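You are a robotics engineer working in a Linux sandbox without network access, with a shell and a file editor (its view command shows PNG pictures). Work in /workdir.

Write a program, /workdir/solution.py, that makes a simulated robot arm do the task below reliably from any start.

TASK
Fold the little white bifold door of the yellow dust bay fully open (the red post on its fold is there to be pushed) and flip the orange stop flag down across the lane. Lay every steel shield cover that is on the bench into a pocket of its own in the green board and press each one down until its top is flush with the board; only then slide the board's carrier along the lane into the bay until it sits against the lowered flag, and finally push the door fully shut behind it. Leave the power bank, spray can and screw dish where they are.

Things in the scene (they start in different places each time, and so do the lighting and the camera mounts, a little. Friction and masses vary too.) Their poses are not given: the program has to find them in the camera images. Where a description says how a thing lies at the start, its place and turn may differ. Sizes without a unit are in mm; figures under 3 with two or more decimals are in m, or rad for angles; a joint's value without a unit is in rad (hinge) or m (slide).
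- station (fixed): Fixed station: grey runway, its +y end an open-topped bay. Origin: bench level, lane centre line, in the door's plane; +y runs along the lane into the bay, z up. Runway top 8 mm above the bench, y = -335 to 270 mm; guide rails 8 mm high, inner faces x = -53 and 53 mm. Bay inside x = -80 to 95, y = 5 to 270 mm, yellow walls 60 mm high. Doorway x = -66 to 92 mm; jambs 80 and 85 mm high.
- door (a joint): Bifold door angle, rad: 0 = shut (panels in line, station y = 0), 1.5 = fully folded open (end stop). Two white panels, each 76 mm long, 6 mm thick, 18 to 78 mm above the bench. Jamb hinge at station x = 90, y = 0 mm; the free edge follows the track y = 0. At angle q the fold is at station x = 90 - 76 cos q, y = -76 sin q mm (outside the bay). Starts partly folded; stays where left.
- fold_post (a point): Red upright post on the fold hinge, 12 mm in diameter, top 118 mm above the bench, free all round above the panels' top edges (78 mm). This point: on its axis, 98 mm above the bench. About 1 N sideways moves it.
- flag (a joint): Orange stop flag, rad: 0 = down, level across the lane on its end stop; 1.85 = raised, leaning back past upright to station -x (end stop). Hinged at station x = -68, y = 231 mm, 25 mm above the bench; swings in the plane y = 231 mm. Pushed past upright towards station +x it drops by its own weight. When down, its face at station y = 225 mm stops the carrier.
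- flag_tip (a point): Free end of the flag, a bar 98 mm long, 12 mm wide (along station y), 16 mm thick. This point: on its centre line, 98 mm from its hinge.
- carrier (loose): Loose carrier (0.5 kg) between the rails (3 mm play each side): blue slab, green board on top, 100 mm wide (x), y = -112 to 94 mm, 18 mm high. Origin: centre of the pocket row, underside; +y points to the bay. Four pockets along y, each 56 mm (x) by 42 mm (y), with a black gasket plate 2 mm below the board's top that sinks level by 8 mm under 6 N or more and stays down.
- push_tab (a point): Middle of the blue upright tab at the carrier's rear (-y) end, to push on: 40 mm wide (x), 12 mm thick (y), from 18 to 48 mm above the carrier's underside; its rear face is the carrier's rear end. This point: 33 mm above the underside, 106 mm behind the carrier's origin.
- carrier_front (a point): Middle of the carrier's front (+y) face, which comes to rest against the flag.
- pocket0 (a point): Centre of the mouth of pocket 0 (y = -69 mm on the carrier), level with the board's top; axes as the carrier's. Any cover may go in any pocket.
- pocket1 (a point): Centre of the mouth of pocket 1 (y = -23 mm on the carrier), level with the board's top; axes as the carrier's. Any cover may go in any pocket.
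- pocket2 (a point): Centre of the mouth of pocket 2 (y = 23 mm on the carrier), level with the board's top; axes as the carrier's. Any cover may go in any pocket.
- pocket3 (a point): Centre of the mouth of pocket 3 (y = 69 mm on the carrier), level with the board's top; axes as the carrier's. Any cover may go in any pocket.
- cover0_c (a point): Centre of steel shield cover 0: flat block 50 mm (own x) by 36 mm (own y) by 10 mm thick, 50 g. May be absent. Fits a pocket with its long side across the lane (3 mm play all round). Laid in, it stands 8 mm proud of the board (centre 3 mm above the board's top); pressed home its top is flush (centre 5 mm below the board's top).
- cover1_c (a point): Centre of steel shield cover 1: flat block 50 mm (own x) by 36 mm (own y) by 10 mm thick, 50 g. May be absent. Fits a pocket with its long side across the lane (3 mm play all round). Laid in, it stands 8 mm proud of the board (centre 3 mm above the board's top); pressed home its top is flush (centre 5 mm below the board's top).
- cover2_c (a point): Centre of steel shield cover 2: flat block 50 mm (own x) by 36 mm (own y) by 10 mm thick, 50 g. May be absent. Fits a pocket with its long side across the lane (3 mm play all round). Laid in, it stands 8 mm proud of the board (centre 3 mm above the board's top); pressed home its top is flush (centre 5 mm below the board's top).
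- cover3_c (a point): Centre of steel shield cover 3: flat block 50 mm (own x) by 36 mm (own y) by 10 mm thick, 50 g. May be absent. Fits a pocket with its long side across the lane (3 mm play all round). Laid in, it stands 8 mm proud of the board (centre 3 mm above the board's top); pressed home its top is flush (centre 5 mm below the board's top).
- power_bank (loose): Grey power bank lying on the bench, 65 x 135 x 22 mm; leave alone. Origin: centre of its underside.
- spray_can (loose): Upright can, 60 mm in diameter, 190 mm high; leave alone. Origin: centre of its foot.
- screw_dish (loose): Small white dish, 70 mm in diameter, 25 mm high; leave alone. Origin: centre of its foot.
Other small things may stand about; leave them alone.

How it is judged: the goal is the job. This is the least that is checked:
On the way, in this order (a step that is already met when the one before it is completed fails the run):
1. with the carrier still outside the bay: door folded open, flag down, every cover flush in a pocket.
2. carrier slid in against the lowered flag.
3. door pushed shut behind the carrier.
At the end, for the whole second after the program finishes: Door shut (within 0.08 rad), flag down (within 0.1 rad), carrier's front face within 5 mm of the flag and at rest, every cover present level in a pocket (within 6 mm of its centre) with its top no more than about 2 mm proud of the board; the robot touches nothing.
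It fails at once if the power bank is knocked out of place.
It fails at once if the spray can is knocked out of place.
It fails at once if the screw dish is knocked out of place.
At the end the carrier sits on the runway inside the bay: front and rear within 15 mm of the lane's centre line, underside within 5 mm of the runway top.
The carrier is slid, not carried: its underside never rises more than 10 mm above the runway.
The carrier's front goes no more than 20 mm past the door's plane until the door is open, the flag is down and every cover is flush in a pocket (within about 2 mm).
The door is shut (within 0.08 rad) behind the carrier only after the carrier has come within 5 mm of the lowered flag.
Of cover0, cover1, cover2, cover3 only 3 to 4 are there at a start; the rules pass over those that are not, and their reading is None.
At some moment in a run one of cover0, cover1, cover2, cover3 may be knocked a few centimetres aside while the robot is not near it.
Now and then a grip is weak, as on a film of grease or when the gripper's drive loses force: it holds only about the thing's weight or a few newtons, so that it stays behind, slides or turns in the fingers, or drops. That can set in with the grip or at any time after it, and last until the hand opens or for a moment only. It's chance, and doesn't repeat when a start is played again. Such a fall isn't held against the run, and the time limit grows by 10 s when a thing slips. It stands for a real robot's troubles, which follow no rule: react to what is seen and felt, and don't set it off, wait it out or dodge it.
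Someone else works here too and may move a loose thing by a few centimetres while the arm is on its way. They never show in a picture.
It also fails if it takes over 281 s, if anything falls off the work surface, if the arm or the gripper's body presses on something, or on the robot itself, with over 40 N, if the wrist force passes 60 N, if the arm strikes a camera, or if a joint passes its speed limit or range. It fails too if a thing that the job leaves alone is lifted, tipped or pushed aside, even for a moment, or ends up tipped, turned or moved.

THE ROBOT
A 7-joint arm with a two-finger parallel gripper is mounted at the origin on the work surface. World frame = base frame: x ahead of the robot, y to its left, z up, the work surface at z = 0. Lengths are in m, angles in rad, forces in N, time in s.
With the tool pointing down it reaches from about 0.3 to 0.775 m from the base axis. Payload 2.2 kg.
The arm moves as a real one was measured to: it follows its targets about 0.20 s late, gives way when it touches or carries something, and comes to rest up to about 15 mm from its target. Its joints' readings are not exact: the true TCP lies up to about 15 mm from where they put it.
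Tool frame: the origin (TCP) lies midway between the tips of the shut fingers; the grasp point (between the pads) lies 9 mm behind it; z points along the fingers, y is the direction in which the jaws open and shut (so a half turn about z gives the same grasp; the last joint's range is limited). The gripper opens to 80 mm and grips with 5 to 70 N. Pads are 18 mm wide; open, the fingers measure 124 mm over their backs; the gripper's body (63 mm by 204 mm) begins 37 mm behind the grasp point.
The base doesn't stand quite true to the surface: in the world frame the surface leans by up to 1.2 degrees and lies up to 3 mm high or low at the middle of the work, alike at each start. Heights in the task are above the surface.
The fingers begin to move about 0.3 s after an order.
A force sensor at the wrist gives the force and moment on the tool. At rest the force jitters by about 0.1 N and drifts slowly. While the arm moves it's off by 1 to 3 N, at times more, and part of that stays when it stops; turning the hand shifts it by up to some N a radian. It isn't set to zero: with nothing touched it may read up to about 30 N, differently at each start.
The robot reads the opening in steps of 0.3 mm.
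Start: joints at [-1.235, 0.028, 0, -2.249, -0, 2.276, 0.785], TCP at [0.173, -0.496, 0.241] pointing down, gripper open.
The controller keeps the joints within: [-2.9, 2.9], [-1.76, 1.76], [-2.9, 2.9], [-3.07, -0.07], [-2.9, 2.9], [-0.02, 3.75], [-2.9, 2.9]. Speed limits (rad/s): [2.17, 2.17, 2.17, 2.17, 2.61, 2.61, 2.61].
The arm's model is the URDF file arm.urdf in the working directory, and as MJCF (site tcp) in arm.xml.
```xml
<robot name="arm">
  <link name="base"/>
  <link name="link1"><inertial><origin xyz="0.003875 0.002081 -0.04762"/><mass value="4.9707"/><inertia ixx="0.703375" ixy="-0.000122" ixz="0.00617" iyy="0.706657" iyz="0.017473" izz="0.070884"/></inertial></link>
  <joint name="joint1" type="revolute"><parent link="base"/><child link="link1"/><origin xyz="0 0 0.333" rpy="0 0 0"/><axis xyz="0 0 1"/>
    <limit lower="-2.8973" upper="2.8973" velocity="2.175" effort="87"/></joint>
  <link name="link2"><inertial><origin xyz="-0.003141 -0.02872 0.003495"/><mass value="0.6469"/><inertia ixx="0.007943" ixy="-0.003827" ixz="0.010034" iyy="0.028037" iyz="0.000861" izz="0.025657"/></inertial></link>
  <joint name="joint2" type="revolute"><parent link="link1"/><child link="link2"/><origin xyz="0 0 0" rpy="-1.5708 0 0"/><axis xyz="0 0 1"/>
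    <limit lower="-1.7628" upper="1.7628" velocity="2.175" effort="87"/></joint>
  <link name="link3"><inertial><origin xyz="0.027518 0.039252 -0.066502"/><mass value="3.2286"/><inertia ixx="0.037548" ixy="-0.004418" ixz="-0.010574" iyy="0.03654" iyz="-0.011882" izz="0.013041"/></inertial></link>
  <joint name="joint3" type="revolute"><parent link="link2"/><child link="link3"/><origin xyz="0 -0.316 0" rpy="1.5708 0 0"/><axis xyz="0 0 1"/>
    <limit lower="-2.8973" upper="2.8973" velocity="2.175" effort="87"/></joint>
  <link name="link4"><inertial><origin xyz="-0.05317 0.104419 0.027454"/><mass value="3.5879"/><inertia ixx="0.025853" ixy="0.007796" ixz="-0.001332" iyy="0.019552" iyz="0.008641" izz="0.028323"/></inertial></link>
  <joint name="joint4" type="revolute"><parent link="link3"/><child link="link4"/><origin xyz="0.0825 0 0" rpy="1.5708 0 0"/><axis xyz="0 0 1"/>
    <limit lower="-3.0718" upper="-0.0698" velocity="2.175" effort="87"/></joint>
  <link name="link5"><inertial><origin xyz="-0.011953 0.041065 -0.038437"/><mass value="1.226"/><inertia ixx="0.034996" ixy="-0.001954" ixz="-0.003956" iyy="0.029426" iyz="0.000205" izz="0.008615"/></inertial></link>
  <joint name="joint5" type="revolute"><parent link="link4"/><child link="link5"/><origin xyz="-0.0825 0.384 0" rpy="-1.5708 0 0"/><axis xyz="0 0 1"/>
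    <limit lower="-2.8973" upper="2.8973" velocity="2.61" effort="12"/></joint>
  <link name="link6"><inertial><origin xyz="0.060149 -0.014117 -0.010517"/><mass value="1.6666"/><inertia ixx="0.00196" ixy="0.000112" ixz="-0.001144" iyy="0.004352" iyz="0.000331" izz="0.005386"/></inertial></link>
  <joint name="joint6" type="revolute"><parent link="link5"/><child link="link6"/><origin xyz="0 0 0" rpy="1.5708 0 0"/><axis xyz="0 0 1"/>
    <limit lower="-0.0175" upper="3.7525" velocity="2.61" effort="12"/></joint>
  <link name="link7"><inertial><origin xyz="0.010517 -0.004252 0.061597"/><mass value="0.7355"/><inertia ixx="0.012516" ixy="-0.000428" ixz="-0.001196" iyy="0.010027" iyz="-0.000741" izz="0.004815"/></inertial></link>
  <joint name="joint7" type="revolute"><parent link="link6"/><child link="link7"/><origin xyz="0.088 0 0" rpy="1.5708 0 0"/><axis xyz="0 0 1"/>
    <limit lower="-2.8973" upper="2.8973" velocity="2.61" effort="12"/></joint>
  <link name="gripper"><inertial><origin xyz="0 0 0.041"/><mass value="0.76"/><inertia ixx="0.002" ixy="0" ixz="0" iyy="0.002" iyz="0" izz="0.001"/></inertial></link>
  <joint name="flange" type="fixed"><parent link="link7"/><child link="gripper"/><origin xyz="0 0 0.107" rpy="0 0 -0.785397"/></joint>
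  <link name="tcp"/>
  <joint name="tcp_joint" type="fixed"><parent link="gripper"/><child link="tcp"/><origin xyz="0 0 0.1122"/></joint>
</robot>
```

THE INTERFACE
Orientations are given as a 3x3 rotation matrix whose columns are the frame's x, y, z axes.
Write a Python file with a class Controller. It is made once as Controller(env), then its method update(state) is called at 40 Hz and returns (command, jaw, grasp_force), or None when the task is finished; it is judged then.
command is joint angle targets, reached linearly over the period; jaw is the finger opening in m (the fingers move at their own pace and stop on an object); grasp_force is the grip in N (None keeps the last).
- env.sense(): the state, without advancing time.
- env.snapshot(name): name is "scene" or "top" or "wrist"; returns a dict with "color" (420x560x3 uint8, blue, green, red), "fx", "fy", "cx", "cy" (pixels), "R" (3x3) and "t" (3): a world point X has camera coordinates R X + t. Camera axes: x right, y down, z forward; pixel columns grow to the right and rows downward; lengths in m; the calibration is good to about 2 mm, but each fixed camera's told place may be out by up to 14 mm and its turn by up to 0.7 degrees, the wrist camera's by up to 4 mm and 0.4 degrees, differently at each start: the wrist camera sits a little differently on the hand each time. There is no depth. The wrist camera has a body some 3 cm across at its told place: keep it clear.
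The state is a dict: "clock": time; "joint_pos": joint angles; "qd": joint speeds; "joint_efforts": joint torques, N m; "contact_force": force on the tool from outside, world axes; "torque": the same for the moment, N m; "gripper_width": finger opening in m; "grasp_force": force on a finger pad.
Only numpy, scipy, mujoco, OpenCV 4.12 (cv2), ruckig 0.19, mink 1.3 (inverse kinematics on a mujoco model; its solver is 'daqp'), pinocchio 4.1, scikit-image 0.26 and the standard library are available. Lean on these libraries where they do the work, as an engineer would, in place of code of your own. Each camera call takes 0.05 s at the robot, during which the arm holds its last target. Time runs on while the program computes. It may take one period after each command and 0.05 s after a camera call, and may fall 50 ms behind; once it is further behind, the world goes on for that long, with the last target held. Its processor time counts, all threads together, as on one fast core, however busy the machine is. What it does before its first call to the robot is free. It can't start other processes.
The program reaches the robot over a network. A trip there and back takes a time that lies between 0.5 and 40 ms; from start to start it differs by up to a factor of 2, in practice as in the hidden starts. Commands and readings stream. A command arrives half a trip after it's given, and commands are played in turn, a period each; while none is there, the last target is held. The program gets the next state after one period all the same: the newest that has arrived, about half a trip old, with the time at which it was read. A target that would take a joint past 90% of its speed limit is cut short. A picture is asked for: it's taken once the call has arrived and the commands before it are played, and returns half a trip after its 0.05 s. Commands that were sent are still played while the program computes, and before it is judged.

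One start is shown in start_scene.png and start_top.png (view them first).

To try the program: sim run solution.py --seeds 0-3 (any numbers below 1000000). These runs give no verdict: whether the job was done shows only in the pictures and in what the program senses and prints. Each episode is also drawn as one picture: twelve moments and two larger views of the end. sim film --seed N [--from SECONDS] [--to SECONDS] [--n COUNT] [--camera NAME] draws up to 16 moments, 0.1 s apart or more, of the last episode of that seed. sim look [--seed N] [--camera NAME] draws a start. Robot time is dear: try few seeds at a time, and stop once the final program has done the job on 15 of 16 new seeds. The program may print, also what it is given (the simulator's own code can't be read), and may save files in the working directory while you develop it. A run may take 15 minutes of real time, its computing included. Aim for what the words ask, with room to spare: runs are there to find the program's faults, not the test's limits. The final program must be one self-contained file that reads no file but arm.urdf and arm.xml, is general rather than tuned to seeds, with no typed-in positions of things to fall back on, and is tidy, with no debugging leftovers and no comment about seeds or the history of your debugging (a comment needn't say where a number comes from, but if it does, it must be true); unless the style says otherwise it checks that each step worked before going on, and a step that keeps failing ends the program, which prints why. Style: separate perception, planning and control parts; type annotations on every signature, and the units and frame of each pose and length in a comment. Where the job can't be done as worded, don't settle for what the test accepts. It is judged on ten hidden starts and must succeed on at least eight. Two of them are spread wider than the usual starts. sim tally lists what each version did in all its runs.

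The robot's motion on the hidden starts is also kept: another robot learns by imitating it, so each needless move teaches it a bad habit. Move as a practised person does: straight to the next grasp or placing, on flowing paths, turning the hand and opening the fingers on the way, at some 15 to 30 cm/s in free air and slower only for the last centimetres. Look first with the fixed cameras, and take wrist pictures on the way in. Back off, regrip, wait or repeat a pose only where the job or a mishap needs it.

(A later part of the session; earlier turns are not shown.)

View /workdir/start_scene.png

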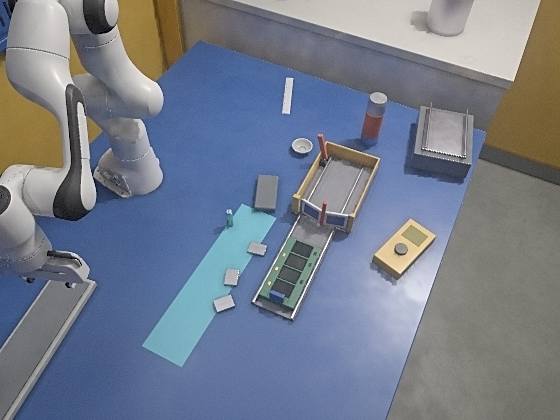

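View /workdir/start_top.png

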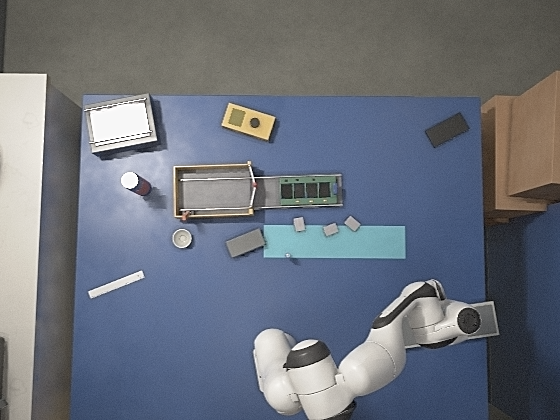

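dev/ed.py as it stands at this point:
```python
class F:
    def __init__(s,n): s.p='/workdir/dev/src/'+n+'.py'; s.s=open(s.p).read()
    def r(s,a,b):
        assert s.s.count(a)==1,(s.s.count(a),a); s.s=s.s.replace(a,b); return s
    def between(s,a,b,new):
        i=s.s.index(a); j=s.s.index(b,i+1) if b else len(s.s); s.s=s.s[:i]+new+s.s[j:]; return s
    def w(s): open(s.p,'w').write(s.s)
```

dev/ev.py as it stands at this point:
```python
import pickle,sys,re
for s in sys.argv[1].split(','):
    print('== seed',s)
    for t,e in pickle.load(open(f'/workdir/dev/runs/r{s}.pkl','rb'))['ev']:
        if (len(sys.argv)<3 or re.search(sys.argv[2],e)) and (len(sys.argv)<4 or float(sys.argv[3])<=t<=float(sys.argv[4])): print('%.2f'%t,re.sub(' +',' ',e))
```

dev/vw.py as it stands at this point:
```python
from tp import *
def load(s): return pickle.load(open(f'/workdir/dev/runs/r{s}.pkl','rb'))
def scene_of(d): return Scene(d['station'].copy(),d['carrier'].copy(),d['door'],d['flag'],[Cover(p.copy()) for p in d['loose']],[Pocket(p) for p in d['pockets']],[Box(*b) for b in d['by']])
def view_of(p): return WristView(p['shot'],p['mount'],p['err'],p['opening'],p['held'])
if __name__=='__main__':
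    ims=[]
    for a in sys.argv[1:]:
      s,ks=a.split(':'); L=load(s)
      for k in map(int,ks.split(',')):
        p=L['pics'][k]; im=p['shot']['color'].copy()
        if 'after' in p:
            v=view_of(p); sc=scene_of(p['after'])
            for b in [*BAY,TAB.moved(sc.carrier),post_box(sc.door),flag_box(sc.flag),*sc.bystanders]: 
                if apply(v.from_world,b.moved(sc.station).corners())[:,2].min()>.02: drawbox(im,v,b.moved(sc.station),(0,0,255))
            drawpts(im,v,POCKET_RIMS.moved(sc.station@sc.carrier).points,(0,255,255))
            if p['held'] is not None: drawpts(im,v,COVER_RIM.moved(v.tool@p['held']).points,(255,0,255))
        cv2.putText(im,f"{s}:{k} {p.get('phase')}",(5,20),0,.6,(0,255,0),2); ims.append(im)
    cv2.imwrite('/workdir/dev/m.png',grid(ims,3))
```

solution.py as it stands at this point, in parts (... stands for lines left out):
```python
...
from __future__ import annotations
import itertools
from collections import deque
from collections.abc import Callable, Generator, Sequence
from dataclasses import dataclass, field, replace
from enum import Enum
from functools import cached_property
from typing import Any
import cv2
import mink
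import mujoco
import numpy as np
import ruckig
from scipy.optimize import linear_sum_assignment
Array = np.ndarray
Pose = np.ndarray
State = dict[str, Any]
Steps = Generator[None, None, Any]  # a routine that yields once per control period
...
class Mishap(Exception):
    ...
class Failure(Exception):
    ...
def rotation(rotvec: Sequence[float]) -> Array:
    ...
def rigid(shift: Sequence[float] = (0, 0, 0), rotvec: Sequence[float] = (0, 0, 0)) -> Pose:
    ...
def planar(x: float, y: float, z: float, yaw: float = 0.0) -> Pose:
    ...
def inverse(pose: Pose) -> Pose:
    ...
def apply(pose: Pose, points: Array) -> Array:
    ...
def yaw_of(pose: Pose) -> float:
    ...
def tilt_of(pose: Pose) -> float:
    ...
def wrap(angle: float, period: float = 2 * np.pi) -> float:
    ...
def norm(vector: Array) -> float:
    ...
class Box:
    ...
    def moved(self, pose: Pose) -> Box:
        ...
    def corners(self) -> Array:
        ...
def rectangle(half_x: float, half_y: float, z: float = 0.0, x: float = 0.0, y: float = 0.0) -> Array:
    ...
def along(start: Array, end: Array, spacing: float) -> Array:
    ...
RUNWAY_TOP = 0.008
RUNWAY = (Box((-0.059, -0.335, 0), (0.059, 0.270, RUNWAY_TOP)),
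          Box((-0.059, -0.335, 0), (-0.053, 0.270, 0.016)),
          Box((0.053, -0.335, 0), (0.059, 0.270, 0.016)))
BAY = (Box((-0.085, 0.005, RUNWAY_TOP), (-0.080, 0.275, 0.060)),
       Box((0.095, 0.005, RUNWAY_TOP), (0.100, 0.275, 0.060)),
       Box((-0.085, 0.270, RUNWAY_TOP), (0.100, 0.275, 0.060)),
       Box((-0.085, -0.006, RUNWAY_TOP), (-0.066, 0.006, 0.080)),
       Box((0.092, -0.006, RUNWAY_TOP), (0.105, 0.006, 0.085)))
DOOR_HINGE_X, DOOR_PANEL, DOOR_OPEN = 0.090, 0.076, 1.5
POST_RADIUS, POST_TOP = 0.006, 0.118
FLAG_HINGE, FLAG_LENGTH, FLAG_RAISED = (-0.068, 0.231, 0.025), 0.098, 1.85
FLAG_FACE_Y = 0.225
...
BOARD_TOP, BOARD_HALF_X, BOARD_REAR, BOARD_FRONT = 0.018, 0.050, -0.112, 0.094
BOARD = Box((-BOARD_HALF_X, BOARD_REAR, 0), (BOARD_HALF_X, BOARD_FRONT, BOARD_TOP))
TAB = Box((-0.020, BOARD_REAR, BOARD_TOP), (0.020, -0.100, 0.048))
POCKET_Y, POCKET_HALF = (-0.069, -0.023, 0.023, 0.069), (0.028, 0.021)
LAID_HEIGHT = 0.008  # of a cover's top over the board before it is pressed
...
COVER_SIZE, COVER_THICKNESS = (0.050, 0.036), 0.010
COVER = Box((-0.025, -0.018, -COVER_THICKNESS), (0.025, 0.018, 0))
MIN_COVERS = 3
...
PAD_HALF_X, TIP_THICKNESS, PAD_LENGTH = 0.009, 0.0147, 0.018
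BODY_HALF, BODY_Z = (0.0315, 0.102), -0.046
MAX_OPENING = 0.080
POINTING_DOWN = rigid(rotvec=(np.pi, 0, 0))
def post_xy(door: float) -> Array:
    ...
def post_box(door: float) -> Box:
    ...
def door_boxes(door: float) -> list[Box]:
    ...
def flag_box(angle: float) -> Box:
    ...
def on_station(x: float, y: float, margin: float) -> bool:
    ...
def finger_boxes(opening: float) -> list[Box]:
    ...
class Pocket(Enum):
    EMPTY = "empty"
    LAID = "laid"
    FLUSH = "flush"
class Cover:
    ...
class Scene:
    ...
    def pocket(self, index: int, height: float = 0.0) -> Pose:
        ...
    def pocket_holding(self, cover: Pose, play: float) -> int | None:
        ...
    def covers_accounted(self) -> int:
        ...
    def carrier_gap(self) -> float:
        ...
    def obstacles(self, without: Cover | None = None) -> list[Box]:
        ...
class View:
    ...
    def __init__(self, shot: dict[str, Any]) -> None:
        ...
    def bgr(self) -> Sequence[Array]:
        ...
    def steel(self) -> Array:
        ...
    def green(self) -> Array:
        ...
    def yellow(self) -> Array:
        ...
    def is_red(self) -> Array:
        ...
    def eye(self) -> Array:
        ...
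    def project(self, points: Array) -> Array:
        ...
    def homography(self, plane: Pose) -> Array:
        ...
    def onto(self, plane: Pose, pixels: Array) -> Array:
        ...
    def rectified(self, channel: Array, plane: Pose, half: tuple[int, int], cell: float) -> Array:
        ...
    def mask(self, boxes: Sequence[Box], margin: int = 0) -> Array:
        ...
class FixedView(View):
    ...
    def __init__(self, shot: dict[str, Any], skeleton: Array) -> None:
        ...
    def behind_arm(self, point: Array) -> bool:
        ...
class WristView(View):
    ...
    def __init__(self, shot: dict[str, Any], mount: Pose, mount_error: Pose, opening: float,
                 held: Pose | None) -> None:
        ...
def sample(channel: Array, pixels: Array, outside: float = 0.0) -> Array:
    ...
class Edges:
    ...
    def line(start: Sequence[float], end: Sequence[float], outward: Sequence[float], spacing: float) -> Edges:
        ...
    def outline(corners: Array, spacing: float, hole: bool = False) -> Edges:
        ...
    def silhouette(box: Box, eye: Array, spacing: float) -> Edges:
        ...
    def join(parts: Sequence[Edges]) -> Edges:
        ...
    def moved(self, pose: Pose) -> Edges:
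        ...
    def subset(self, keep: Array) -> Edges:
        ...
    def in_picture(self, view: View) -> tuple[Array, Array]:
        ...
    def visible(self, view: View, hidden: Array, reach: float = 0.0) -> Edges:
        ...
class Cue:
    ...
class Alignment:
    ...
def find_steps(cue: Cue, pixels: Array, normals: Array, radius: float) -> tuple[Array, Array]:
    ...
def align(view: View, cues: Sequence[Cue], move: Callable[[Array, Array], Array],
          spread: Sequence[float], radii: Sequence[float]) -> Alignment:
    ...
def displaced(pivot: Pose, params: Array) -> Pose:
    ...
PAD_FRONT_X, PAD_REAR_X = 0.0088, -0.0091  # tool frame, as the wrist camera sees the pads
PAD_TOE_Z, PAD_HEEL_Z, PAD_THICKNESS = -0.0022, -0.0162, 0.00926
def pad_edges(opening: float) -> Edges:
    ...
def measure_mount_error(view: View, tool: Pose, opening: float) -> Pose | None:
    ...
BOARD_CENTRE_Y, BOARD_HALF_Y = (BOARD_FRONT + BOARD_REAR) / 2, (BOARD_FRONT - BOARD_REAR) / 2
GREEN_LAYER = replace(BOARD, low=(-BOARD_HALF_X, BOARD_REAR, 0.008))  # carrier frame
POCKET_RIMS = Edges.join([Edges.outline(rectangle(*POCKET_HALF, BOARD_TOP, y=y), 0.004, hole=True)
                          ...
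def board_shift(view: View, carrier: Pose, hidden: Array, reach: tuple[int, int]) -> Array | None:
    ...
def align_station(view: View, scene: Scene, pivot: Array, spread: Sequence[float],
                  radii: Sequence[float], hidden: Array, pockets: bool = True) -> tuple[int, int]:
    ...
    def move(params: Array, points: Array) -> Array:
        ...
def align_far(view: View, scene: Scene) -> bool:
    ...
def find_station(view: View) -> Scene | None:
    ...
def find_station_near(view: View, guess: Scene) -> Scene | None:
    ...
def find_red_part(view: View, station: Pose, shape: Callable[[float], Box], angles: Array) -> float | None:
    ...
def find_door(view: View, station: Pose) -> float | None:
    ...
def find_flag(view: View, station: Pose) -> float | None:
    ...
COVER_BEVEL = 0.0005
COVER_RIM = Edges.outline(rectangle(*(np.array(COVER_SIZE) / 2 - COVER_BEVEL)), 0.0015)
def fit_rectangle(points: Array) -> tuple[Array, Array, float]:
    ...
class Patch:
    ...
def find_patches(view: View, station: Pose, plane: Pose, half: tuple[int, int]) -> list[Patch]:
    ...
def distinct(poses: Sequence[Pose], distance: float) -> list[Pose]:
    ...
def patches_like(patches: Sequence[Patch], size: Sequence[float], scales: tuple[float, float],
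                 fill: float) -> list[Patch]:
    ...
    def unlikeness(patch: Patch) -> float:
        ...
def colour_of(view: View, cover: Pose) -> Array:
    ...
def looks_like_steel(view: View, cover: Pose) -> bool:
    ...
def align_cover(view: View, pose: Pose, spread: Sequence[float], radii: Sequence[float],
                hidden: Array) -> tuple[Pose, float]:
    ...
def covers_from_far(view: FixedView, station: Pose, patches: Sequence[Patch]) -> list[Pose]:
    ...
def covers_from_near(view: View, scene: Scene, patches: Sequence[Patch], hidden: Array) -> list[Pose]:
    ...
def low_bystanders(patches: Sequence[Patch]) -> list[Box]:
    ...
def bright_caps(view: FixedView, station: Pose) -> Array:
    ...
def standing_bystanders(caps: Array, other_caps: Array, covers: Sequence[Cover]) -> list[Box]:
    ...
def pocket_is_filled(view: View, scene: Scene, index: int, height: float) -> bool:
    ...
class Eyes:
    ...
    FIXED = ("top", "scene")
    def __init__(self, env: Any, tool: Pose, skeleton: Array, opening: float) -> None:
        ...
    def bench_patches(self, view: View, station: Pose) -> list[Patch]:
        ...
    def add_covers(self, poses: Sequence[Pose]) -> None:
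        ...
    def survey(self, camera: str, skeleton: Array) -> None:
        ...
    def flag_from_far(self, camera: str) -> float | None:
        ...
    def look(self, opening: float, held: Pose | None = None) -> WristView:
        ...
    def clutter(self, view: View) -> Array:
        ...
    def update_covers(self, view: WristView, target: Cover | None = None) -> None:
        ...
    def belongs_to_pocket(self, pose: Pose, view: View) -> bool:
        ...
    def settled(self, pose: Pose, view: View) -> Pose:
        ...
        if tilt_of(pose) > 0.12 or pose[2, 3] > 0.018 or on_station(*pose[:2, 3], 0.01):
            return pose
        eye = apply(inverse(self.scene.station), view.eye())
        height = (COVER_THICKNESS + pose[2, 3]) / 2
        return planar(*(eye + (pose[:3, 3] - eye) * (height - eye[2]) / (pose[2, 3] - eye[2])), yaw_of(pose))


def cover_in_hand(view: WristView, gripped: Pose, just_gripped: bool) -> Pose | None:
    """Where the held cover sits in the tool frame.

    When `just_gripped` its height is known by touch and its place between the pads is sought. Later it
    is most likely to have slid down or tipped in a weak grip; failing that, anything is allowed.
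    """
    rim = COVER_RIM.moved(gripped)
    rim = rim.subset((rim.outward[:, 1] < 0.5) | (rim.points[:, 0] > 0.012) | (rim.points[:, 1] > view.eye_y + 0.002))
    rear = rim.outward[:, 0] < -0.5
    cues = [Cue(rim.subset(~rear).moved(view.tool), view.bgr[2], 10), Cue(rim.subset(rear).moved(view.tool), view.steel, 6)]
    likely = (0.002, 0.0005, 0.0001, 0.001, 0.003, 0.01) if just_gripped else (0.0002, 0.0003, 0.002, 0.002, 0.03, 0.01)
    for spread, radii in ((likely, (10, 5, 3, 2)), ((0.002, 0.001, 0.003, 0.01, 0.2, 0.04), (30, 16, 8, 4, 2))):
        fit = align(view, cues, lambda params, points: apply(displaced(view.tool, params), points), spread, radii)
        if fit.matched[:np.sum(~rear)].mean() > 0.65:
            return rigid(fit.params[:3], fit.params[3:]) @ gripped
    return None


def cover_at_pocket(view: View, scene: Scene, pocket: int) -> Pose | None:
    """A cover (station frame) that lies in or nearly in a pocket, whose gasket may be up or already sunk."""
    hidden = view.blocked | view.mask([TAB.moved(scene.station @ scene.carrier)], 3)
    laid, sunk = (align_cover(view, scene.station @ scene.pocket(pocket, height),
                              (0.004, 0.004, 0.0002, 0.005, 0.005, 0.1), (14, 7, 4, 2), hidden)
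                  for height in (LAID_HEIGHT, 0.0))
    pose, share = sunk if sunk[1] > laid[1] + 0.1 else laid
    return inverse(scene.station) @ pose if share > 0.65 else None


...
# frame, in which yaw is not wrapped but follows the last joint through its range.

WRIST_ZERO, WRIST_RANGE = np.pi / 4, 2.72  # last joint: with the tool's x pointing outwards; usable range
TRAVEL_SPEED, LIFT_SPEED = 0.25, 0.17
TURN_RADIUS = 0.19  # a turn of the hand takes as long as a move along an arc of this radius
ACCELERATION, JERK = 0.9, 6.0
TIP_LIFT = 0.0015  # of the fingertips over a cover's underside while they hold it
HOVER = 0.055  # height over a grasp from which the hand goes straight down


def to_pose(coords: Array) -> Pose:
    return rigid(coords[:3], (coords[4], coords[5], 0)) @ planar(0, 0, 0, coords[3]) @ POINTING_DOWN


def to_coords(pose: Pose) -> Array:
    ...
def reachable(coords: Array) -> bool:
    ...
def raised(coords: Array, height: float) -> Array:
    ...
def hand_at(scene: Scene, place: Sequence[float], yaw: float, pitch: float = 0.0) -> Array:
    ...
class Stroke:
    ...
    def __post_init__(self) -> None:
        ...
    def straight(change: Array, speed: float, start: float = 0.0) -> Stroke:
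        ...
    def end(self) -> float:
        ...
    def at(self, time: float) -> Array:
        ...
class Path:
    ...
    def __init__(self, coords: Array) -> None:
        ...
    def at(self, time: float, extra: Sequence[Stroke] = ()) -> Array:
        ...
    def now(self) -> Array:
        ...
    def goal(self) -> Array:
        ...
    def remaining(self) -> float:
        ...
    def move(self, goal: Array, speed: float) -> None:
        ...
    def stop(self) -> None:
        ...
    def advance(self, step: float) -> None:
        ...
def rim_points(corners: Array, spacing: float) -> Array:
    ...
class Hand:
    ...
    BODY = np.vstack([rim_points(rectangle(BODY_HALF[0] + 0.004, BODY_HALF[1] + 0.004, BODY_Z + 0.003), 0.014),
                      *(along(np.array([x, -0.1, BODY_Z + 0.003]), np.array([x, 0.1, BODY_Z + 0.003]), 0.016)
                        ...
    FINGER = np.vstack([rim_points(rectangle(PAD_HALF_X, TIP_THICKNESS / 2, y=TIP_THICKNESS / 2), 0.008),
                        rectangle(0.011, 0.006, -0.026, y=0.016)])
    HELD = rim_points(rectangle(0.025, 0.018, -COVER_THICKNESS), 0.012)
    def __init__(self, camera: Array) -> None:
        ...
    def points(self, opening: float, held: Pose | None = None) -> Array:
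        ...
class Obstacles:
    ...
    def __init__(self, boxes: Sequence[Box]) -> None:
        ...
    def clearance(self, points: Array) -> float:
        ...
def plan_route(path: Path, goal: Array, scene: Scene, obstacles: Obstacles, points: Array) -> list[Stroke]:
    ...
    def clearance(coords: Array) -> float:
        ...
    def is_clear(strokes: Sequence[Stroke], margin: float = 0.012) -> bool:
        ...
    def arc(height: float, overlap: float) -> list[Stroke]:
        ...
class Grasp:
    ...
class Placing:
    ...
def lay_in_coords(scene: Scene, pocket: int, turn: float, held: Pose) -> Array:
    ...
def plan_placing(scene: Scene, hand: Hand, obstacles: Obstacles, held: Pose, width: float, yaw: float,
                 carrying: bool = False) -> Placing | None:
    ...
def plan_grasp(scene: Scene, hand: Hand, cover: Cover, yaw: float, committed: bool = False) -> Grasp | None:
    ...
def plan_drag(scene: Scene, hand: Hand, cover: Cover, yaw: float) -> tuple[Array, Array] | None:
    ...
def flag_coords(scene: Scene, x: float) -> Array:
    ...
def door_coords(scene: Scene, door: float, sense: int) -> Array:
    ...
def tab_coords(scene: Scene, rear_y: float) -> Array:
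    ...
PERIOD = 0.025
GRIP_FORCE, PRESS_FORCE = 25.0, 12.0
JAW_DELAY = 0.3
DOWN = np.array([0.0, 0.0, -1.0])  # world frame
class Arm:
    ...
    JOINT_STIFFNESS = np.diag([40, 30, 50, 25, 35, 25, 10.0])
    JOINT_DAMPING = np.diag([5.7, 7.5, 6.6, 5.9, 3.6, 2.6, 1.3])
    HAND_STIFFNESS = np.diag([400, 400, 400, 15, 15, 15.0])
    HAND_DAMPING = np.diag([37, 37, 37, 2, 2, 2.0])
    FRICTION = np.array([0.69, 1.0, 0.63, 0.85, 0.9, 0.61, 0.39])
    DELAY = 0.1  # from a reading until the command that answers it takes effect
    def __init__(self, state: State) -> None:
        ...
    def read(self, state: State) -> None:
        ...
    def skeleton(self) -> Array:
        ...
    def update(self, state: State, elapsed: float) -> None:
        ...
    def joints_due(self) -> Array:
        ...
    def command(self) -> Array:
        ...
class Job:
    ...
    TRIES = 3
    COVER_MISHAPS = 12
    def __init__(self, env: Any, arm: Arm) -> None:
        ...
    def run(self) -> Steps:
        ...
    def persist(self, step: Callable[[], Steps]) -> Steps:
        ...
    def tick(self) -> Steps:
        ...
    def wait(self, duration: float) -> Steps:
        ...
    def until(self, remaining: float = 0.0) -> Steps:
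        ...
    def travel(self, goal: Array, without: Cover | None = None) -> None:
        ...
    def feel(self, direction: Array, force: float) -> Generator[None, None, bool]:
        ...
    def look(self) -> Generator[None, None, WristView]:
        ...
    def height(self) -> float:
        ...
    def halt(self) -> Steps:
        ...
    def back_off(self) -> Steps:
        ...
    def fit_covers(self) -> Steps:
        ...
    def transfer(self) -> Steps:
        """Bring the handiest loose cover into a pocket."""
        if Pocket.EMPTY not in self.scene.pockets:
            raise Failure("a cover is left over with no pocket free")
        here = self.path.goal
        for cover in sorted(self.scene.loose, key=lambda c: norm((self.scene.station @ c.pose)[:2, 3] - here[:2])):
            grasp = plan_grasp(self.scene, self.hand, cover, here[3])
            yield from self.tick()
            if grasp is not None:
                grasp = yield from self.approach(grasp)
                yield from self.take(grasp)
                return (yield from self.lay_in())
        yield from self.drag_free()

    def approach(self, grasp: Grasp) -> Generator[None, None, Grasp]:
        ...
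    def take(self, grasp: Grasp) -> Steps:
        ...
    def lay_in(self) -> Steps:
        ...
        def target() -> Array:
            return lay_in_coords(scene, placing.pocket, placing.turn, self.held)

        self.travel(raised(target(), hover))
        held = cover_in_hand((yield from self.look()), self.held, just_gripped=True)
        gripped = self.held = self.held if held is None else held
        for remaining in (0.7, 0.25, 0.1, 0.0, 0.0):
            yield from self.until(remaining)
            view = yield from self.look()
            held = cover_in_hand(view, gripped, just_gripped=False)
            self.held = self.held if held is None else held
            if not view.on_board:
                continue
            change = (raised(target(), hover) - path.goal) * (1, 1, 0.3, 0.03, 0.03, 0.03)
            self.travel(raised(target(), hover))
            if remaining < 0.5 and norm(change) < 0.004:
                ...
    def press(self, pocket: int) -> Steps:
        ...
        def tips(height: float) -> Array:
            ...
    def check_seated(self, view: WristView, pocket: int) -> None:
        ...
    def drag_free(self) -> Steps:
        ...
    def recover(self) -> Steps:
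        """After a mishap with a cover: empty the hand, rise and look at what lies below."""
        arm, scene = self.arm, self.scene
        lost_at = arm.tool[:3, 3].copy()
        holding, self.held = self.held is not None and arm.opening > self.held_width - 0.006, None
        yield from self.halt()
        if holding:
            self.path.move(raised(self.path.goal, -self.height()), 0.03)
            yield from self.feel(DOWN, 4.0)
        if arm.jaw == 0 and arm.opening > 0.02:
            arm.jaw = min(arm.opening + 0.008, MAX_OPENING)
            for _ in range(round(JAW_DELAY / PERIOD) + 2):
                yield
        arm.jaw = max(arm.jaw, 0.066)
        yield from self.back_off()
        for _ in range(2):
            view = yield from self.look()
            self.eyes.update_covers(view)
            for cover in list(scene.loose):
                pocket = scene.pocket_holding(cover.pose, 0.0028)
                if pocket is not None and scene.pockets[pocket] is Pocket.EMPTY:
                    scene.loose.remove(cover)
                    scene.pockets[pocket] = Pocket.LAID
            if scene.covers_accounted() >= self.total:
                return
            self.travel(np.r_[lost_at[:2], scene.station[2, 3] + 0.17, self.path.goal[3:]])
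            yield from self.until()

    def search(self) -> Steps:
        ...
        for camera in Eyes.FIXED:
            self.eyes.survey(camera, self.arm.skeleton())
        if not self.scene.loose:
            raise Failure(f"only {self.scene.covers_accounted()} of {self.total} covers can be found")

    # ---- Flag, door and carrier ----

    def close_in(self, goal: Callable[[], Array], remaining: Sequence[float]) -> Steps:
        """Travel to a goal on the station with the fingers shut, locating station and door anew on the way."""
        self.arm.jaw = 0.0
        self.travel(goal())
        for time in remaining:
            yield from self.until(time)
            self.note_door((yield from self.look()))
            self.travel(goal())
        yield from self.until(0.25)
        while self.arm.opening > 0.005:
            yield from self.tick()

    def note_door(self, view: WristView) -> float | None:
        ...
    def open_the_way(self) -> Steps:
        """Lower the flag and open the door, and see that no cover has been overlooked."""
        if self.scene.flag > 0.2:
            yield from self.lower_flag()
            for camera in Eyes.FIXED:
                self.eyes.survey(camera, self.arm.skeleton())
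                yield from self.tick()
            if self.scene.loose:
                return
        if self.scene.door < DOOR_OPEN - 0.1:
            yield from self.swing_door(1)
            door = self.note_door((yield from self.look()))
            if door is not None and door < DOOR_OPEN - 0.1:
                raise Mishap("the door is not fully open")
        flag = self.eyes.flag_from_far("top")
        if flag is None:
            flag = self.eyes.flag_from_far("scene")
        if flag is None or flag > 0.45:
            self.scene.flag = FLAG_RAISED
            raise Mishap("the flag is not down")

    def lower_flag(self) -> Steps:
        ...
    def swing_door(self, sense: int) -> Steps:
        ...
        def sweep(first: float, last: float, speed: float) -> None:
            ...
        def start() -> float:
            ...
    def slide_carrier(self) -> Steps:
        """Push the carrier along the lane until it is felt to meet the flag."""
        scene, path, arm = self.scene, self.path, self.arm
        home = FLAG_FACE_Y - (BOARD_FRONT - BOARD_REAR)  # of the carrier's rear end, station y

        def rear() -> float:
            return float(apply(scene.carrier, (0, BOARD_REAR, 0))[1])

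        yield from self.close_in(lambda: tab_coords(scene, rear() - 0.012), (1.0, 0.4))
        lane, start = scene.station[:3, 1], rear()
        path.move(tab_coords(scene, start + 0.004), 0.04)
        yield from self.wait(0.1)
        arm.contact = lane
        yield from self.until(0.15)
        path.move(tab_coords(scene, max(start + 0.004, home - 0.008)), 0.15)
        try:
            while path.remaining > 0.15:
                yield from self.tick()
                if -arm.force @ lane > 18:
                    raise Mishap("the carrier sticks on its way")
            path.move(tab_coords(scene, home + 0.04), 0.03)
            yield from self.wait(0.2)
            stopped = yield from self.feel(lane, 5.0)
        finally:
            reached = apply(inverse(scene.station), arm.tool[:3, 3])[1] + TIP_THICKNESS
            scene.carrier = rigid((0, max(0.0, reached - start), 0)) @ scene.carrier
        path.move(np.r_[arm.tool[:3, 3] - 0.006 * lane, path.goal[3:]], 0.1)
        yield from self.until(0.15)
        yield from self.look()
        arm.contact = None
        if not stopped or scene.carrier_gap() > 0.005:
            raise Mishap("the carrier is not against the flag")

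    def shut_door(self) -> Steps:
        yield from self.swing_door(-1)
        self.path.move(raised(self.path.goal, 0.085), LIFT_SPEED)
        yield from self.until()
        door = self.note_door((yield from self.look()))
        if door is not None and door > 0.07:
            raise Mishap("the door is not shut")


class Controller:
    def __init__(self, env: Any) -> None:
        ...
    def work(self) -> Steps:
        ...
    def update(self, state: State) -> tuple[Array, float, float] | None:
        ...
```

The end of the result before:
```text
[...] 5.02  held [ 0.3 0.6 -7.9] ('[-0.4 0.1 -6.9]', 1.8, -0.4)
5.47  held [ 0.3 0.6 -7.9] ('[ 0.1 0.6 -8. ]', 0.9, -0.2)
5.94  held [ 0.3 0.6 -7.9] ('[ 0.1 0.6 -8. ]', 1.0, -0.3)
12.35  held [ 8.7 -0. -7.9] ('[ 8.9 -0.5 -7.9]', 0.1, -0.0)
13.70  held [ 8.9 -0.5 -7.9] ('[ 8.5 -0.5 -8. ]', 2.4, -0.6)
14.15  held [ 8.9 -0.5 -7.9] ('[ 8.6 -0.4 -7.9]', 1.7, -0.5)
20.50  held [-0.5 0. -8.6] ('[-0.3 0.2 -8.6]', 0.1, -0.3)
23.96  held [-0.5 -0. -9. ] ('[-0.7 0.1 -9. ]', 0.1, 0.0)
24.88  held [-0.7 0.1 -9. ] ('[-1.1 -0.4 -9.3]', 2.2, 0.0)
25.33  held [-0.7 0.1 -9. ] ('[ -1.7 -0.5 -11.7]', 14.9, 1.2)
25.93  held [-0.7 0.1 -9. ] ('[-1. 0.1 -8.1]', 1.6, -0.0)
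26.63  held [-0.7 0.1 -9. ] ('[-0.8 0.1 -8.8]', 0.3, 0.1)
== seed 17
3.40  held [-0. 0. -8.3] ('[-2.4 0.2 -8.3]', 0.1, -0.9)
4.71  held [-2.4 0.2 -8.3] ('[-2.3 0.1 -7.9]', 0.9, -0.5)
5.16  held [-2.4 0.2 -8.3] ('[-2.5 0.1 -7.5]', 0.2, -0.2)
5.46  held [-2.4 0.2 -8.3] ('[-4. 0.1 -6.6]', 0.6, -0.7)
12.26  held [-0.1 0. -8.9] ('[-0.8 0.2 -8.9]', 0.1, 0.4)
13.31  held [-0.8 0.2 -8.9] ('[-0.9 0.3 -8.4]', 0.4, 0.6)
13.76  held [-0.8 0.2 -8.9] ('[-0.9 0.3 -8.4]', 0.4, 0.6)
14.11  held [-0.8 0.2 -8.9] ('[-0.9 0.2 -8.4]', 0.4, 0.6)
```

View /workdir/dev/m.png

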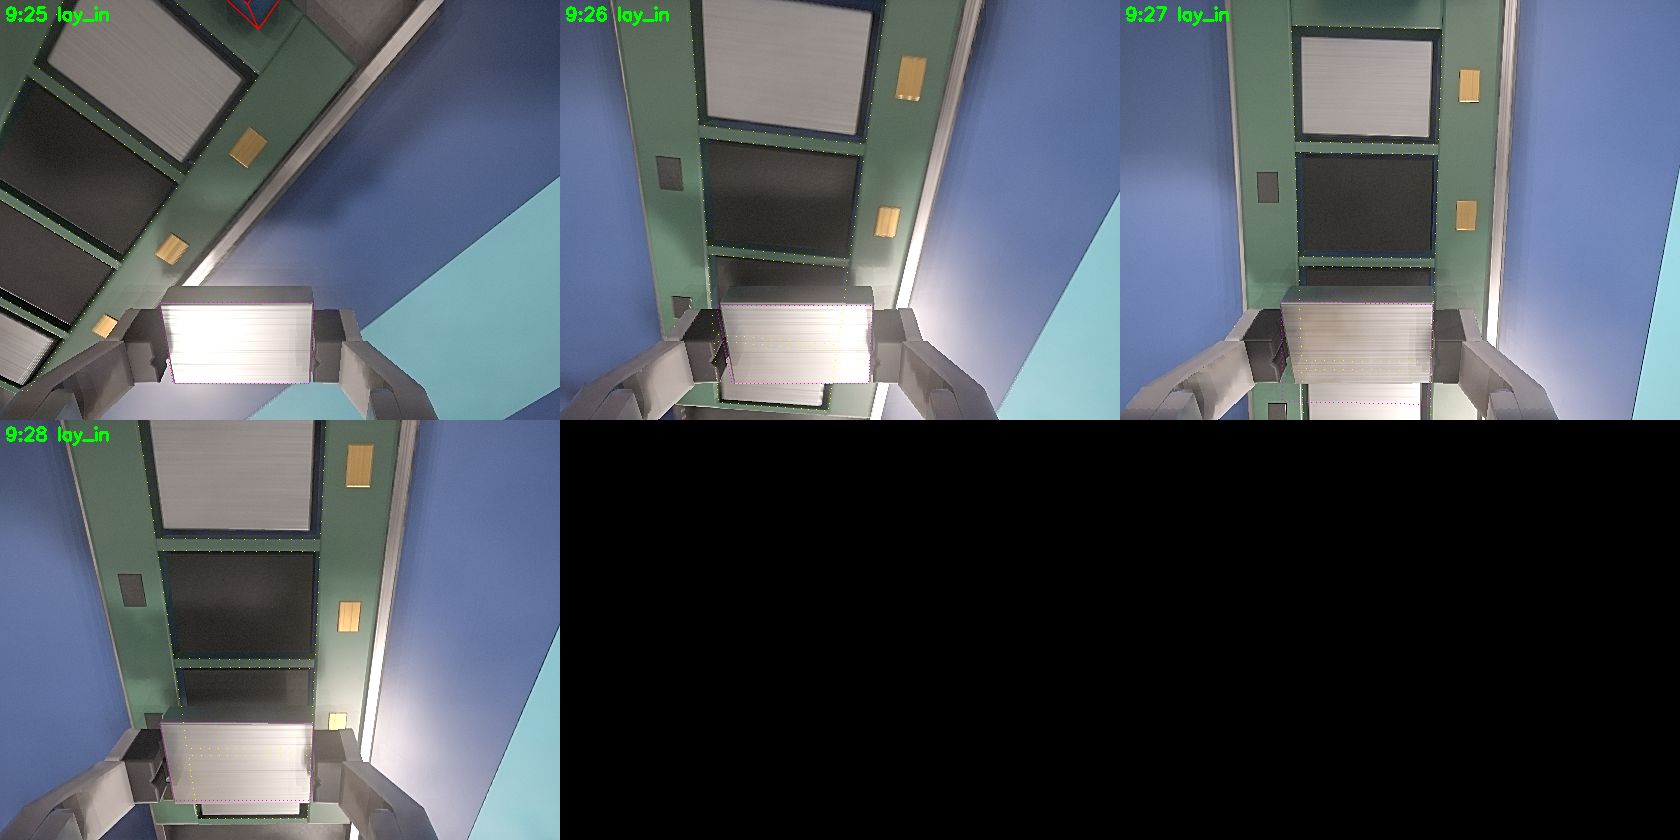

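```bash
cd /workdir && cat > dev/e6.py <<'E'
from ed import F
F('2_perc').between('def cover_in_hand','def cover_at_pocket','''def cover_in_hand(view: WristView, gripped: Pose, just_gripped: bool) -> Pose | None:
    """Where the held cover sits in the tool frame.

    When `just_gripped` its height is known by touch and its place between the pads is sought. Later it
    counts as unmoved while its front edge is; else it has most likely slid down or tipped in a weak grip.
    """
    rim = COVER_RIM.moved(gripped)
    rim = rim.subset((rim.outward[:, 1] < 0.5) | (rim.points[:, 0] > 0.012) | (rim.points[:, 1] > view.eye_y + 0.002))
    front, rear = rim.outward[:, 0] > 0.5, rim.outward[:, 0] < -0.5
    cues = [Cue(rim.subset(part).moved(view.tool), channel, step) for part, channel, step in
            ((front, view.bgr[2], 10), (~front & ~rear, view.bgr[2], 10), (rear, view.steel, 6))]
    offsets, valid = find_steps(cues[0], *cues[0].edges.in_picture(view), 4)
    if not just_gripped and np.mean(valid & (np.abs(offsets) < 1.5)) > 0.7:
        return gripped
    likely = (0.002, 0.0005, 0.0001, 0.001, 0.003, 0.01) if just_gripped else (0.0002, 0.0003, 0.002, 0.002, 0.03, 0.01)
    for spread, radii in ((likely, (10, 5, 3, 2)), ((0.002, 0.001, 0.003, 0.01, 0.2, 0.04), (30, 16, 8, 4, 2))):
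        fit = align(view, cues, lambda params, points: apply(displaced(view.tool, params), points), spread, radii)
        if fit.matched[:front.sum()].mean() > 0.7 and fit.matched.mean() > 0.5:
            return rigid(fit.params[:3], fit.params[3:]) @ gripped
    return None


''').w()
F('4_ctrl').r('''        here = self.path.goal
        for cover in sorted(self.scene.loose, key=lambda c: norm((self.scene.station @ c.pose)[:2, 3] - here[:2])):
            grasp = plan_grasp(self.scene, self.hand, cover, here[3], FAIR_ROOM)
            yield from self.tick()
            if grasp is not None:
                grasp = yield from self.approach(grasp)
                yield from self.take(grasp)
                return (yield from self.lay_in())
        yield from self.drag_free()
''','''        here, grasps = self.path.goal, []
        for cover in sorted(self.scene.loose, key=lambda c: norm((self.scene.station @ c.pose)[:2, 3] - here[:2])):
            grasp = plan_grasp(self.scene, self.hand, cover, here[3], FAIR_ROOM)
            yield from self.tick()
            if grasp is not None:
                grasps.append(grasp)
                if grasp.cost < HANDY_GRASP:
                    break
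        if not grasps:
            return (yield from self.drag_free())
        grasp = yield from self.approach(min(grasps, key=lambda grasp: grasp.cost))
        yield from self.take(grasp)
        yield from self.lay_in()
''').between('''        try:
            while path.remaining > 0.15:''','''    def shut_door''','''        while path.remaining > 0.15:
            yield from self.tick()
            self.follow_carrier()
            if -arm.force @ lane > 18:
                raise Mishap("the carrier sticks on its way")
        path.move(tab_coords(scene, home + 0.04), 0.03)
        yield from self.wait(0.2)
        stopped = yield from self.feel(lane, 5.0)
        self.follow_carrier()
        path.move(np.r_[arm.tool[:3, 3] - 0.006 * lane, path.goal[3:]], 0.1)
        yield from self.until(0.15)
        yield from self.look()
        arm.contact = None
        if not stopped or scene.carrier_gap() > 0.005:
            raise Mishap("the carrier is not against the flag")

    def follow_carrier(self) -> None:
        """Move the carrier on in the scene as far as the fingers have pushed it."""
        scene = self.scene
        pushed = apply(inverse(scene.station @ scene.carrier), self.arm.tool[:3, 3])[1] + TIP_THICKNESS - BOARD_REAR
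        scene.carrier = rigid((0, max(0.0, pushed), 0)) @ scene.carrier

''').r('''        yield from self.close_in(lambda: tab_coords(scene, rear() - 0.012), (1.0, 0.4))
''','''        view = yield from self.close_in(lambda: tab_coords(scene, rear() - 0.012), (1.0, 0.4))
        if view.on_board < 20:
            self.eyes.find_carrier()
            raise Mishap("the carrier is not where it was")
''').r('''remaining: Sequence[float]) -> Steps:
        """Travel to a goal on the station with the fingers shut, locating station and door anew on the way."""''','''remaining: Sequence[float]) -> Generator[None, None, WristView]:
        """Travel to a goal on the station with the fingers shut, locating station and door anew on the way."""''').r('''            self.note_door((yield from self.look()))
            self.travel(goal())
        yield from self.until(0.25)
        while self.arm.opening > 0.005:
            yield from self.tick()
''','''            view = yield from self.look()
            self.note_door(view)
            self.travel(goal())
        yield from self.until(0.25)
        while self.arm.opening > 0.005:
            yield from self.tick()
        return view
''').w()
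F('3_plan').r("HOVER = 0.055","HANDY_GRASP = 5.0  # cost (rad of turning, or as bad) below which no better grasp is sought\nHOVER = 0.055").w()
E
PYTHONPATH=dev python dev/e6.py; python dev/ev.py 1,3 'look|slide|swing|lower|door|flag|feel' 33 60
cat > dev/t14.py <<'E'
from vw import *
np.set_printoptions(precision=1)
for s in sys.argv[1].split(','):
    L=load(s); prev=None
    for k,p in enumerate(L['pics']):
        if p.get('held') is None: prev=None; continue
        v=view_of(p); first=prev is None
        r=cover_in_hand(v,p['held'] if first else prev,first)
        print(s,k,'F' if first else ' ',p['held'][:3,3]*1000,'same' if r is prev and not first else None if r is None else (r[:3,3]*1000,round(tilt_of(r)*57.3,1)))
        if first: prev=p['held'] if r is None else r
E
python dev/t14.py 0,9,17
```

```text
== seed 1
33.69 > lower_flag [] [ 582. -144.7 30.2]
35.39 look 25 0 116 carrier [ 584. -113.7 17.3][ 0.2 -1.2 5.6] rel [ -0.4 -199. ] tool [-85.1 54.6 144. ] ms 20
35.39  door None
35.99 look 26 0 83 carrier [ 585.2 -105.8 15.3][ 0.3 -1.4 5.4] rel [ -0.4 -199. ] tool [-127.2 203.9 150.4] ms 16
35.99  door None
37.02 > swing_door [1] [480.6 315.6 106.5]
37.62 look 29 0 92 carrier [ 589.4 -118.9 20.2][ 0.5 -1.4 5.8] rel [ -0.4 -199. ] tool [-37.3 170.6 91.1] ms 14
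37.62  door None
38.00 look 30 0 83 carrier [ 587.1 -115.3 16. ][ 0.7 -1.4 5.7] rel [ -0.4 -199. ] tool [-6.7 61.6 97.5] ms 25
38.00  door 0.2303680363315334
41.23 feel True force [-4.2 -1. 1.6] station [ 64.9 -74.9 91.4] left [ 6.4 0.4 -0.3]
41.48 look 31 203 13 carrier [ 583. -121. 11.9][ 0.5 -1.3 5.6] rel [ 1.1 -199.5] tool [ 70.7 -70.9 95.9] ms 26
41.48  door None
41.48  flag top 0.025601081657540933
41.48 > slide_carrier [] [637.5 13. 102.4]
42.17 look 33 186 4 carrier [ 581.6 -121.4 11.7][ 0.3 -1.1 5.4] rel [ 0.6 -201.2] tool [ 42.7 -170. 96.4] ms 30
42.17  door None
42.77 look 34 119 0 carrier [ 577.7 -122.4 9.4][ 0.3 -1.1 5.4] rel [ 0.4 -201.3] tool [ 7.6 -320.1 91.8] ms 21
42.77  door None
46.52 feel True force [ 1.6 -7. 3.7] station [ 3.2 8.5 42.8] left [-4.3 11.6 -3.8]
46.88 look 35 56 0 carrier [548.9 210.3 14.6][ 0.3 -1. 5.1] rel [ 0.5 134.8] tool [ 0.7 9.6 39. ] ms 21
46.88 > shut_door [] [559.9 85.5 45. ]
46.88 > swing_door [-1] [559.9 85.5 45. ]
47.50 look 36 146 38 carrier [550.5 213. 15.7][ 0.2 -1. 4.4] rel [ -0.5 131. ] tool [ 11.5 -11.2 106.4] ms 22
47.50  door 1.5345994486678634
47.90 look 37 132 29 carrier [550.5 208.8 14.3][ 0.1 -1. 4.4] rel [ 0. 127.8] tool [ 88.2 -62.9 144.2] ms 29
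47.90  door None
50.43 feel True force [-0.7 -3.2 -0.1] station [ 11.4 -12.8 89.6] left [0.6 8.4 1.4]
51.48 look 38 127 82 carrier [552.5 210.5 15.6][ 0.2 -0.9 4.2] rel [ -1.1 129.6] tool [ 9.4 -18.5 174.7] ms 19
51.48  door 0.03656236074992307
51.48 !! done: covers flush, carrier against the flag, door shut
== seed 3
33.15 feel False force [-0.3 -0.2 -0.8] station [ -1.5 -271.2 28.1] left [ 1.1 0.3 -1.6]
33.90 look 27 0 0 carrier [ 601. -126.5 11.1][-0. -1. 1.3] rel [ -0.6 -199.8] tool [ 1.6 -272.2 38. ] ms 20
35.42 > lower_flag [] [ 602.1 -195.5 30.1]
37.30 look 28 0 0 carrier [ 601. -126.5 11.1][-0. -1. 1.3] rel [ -0.6 -199.8] tool [-85.1 62.6 149.1] ms 23
37.30  door None
37.90 look 29 0 0 carrier [ 601. -126.5 11.1][-0. -1. 1.3] rel [ -0.6 -199.8] tool [-125.2 212.2 147.1] ms 18
37.90  door None
38.92 > swing_door [1] [526.3 302.8 98.8]
39.50 look 32 0 60 carrier [ 605. -126.8 2.9][ 0. -0.9 1.7] rel [ -0.6 -199.8] tool [-40.7 166.9 106. ] ms 23
39.50  door None
39.90 look 33 0 72 carrier [ 598.3 -127. 0.1][ 0.1 -0.9 1.8] rel [ -0.6 -199.8] tool [-1.2 65.7 96.8] ms 19
39.90  door 0.14414310050412163
43.67 feel True force [-3.7 -1.5 -0.5] station [ 75.6 -79.2 90.3] left [6.9 2.3 0.8]
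43.92 look 34 163 17 carrier [ 602.4 -125. 10.7][-0.2 -1. 1.7] rel [ -0.6 -199.7] tool [ 70.9 -81.4 80.1] ms 26
43.92  door None
43.92  flag top 0.005941506062960854
43.92 > slide_carrier [] [669.2 -4.6 83.6]
44.68 look 36 213 6 carrier [ 602.5 -124.5 11.5][-0.1 -0.9 1.4] rel [ -0.6 -199.8] tool [ 44.5 -164.7 93.9] ms 18
44.68  door None
45.28 look 37 145 0 carrier [ 598.9 -125. 9. ][-0. -0.9 1.3] rel [ -0.7 -199.8] tool [ 9.5 -315.3 92.4] ms 24
45.28  door None
49.01 feel True force [ 1.6 -7.7 5. ] station [ 3.7 8.2 44.8] left [-3.9 12.1 -5.9]
49.36 look 38 0 0 carrier [591. 209.7 8.7][-0. -0.9 1.3] rel [ -0.7 134.9] tool [ 3.8 7.5 45. ] ms 17
49.36 > shut_door [] [598. 82.4 45.9]
49.36 > swing_door [-1] [598. 82.4 45.9]
49.98 look 39 138 30 carrier [595.7 211. 14.2][-0.1 -0.8 0.6] rel [ -0.5 132.4] tool [ 14. -10.7 108.5] ms 21
49.98  door None
50.38 look 40 98 36 carrier [595.1 207.7 12.8][-0.1 -0.8 0.7] rel [ -0.3 129.5] tool [ 82.5 -60.8 127.6] ms 21
50.38  door 1.5570460786445433
52.88 feel True force [-1.1 -3.7 0.2] station [ 11.5 -13.7 90.3] left [1. 8.6 0.7]
53.93 look 41 121 99 carrier [598.1 208.6 14.1][ 0. -0.8 0.5] rel [ -0.4 130.8] tool [ 9.4 -18.7 175.3] ms 24
53.93  door 0.0404197248884442
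53.93 !! done: covers flush, carrier against the flag, door shut
0 5 F [-0.4  0.  -9.2] (array([-2.7, -0.2, -6.7]), 0.4)
0 6   [-0.8 -0.5 -9.2] same
0 7   [-0.7 -0.3 -8.2] (array([-2.4, -0.2, -6.4]), 1.9)
0 13 F [-12.8   0.   -8.6] None
0 14   [-12.8   0.   -8.6] (array([-6.1, -0.3, -7.3]), 4.6)
0 15   [-6.1 -0.3 -7.3] (array([-12.8,  -0.3,  -7. ]), 0.4)
0 16   [-12.8  -0.3  -7. ] (array([-12.8,  -0.3,  -7. ]), 0.4)
0 20 F [-0.3  0.  -5.6] (array([ 1.3,  1.1, -5.5]), 0.5)
0 21   [ 1.3  1.1 -5.5] same
0 22   [ 1.3  1.2 -5.5] same
0 26 F [-0.3  0.  -7.9] (array([ 0.2,  0.4, -7.8]), 0.1)
0 27   [ 0.2  0.4 -7.8] same
0 28   [ 0.2  0.6 -7.9] same
0 36 F [ 8.7  0.  -8.1] (array([ 9.7,  0.7, -8. ]), 0.0)
0 37   [ 9.7  0.7 -8. ] (array([ 9.3,  1.1, -8.6]), 1.9)
0 38   [ 9.3  1.1 -8.6] same
9 6 F [ 0.3  0.  -7.9] (array([ 0.3,  0.6, -7.9]), 0.3)
9 7   [ 0.3  0.6 -7.9] same
9 8   [-0.4  0.1 -6.9] (array([ 0.1,  0.6, -8. ]), 0.9)
9 9   [ 0.1  0.6 -8. ] (array([ 0.1,  0.6, -8. ]), 1.0)
9 14 F [ 8.7 -0.  -7.9] (array([ 8.9, -0.5, -7.9]), 0.1)
9 15   [ 8.9 -0.5 -7.9] (array([ 8.5, -0.5, -8. ]), 2.4)
9 16   [ 8.5 -0.5 -8. ] (array([ 8.6, -0.4, -7.9]), 1.7)
9 20 F [-0.5  0.  -8.6] (array([-0.3,  0.2, -8.6]), 0.1)
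9 24 F [-0.5 -0.  -9. ] (array([-0.7,  0.1, -9. ]), 0.1)
9 25   [-0.7  0.1 -9. ] (array([-1.1, -0.4, -9.3]), 2.2)
9 26   [-1.1 -0.4 -9.3] same
9 27   [ -1.7  -0.5 -11.7] same
9 28   [-1.   0.1 -8.1] (array([-0.8,  0.1, -8.8]), 0.3)
17 5 F [-0.   0.  -8.3] (array([-2.4,  0.2, -8.3]), 0.1)
17 6   [-2.4  0.2 -8.3] (array([-2.3,  0.1, -7.9]), 0.9)
17 7   [-2.3  0.1 -7.9] (array([-2.5,  0.1, -7.5]), 0.2)
17 8   [-2.5  0.1 -7.5] (array([-4. ,  0.1, -6.6]), 0.6)
17 13 F [-0.1  0.  -8.9] (array([-0.8,  0.2, -8.9]), 0.1)
17 14   [-0.8  0.2 -8.9] same
17 15   [-0.9  0.3 -8.4] same
17 16   [-0.9  0.3 -8.4] same
```

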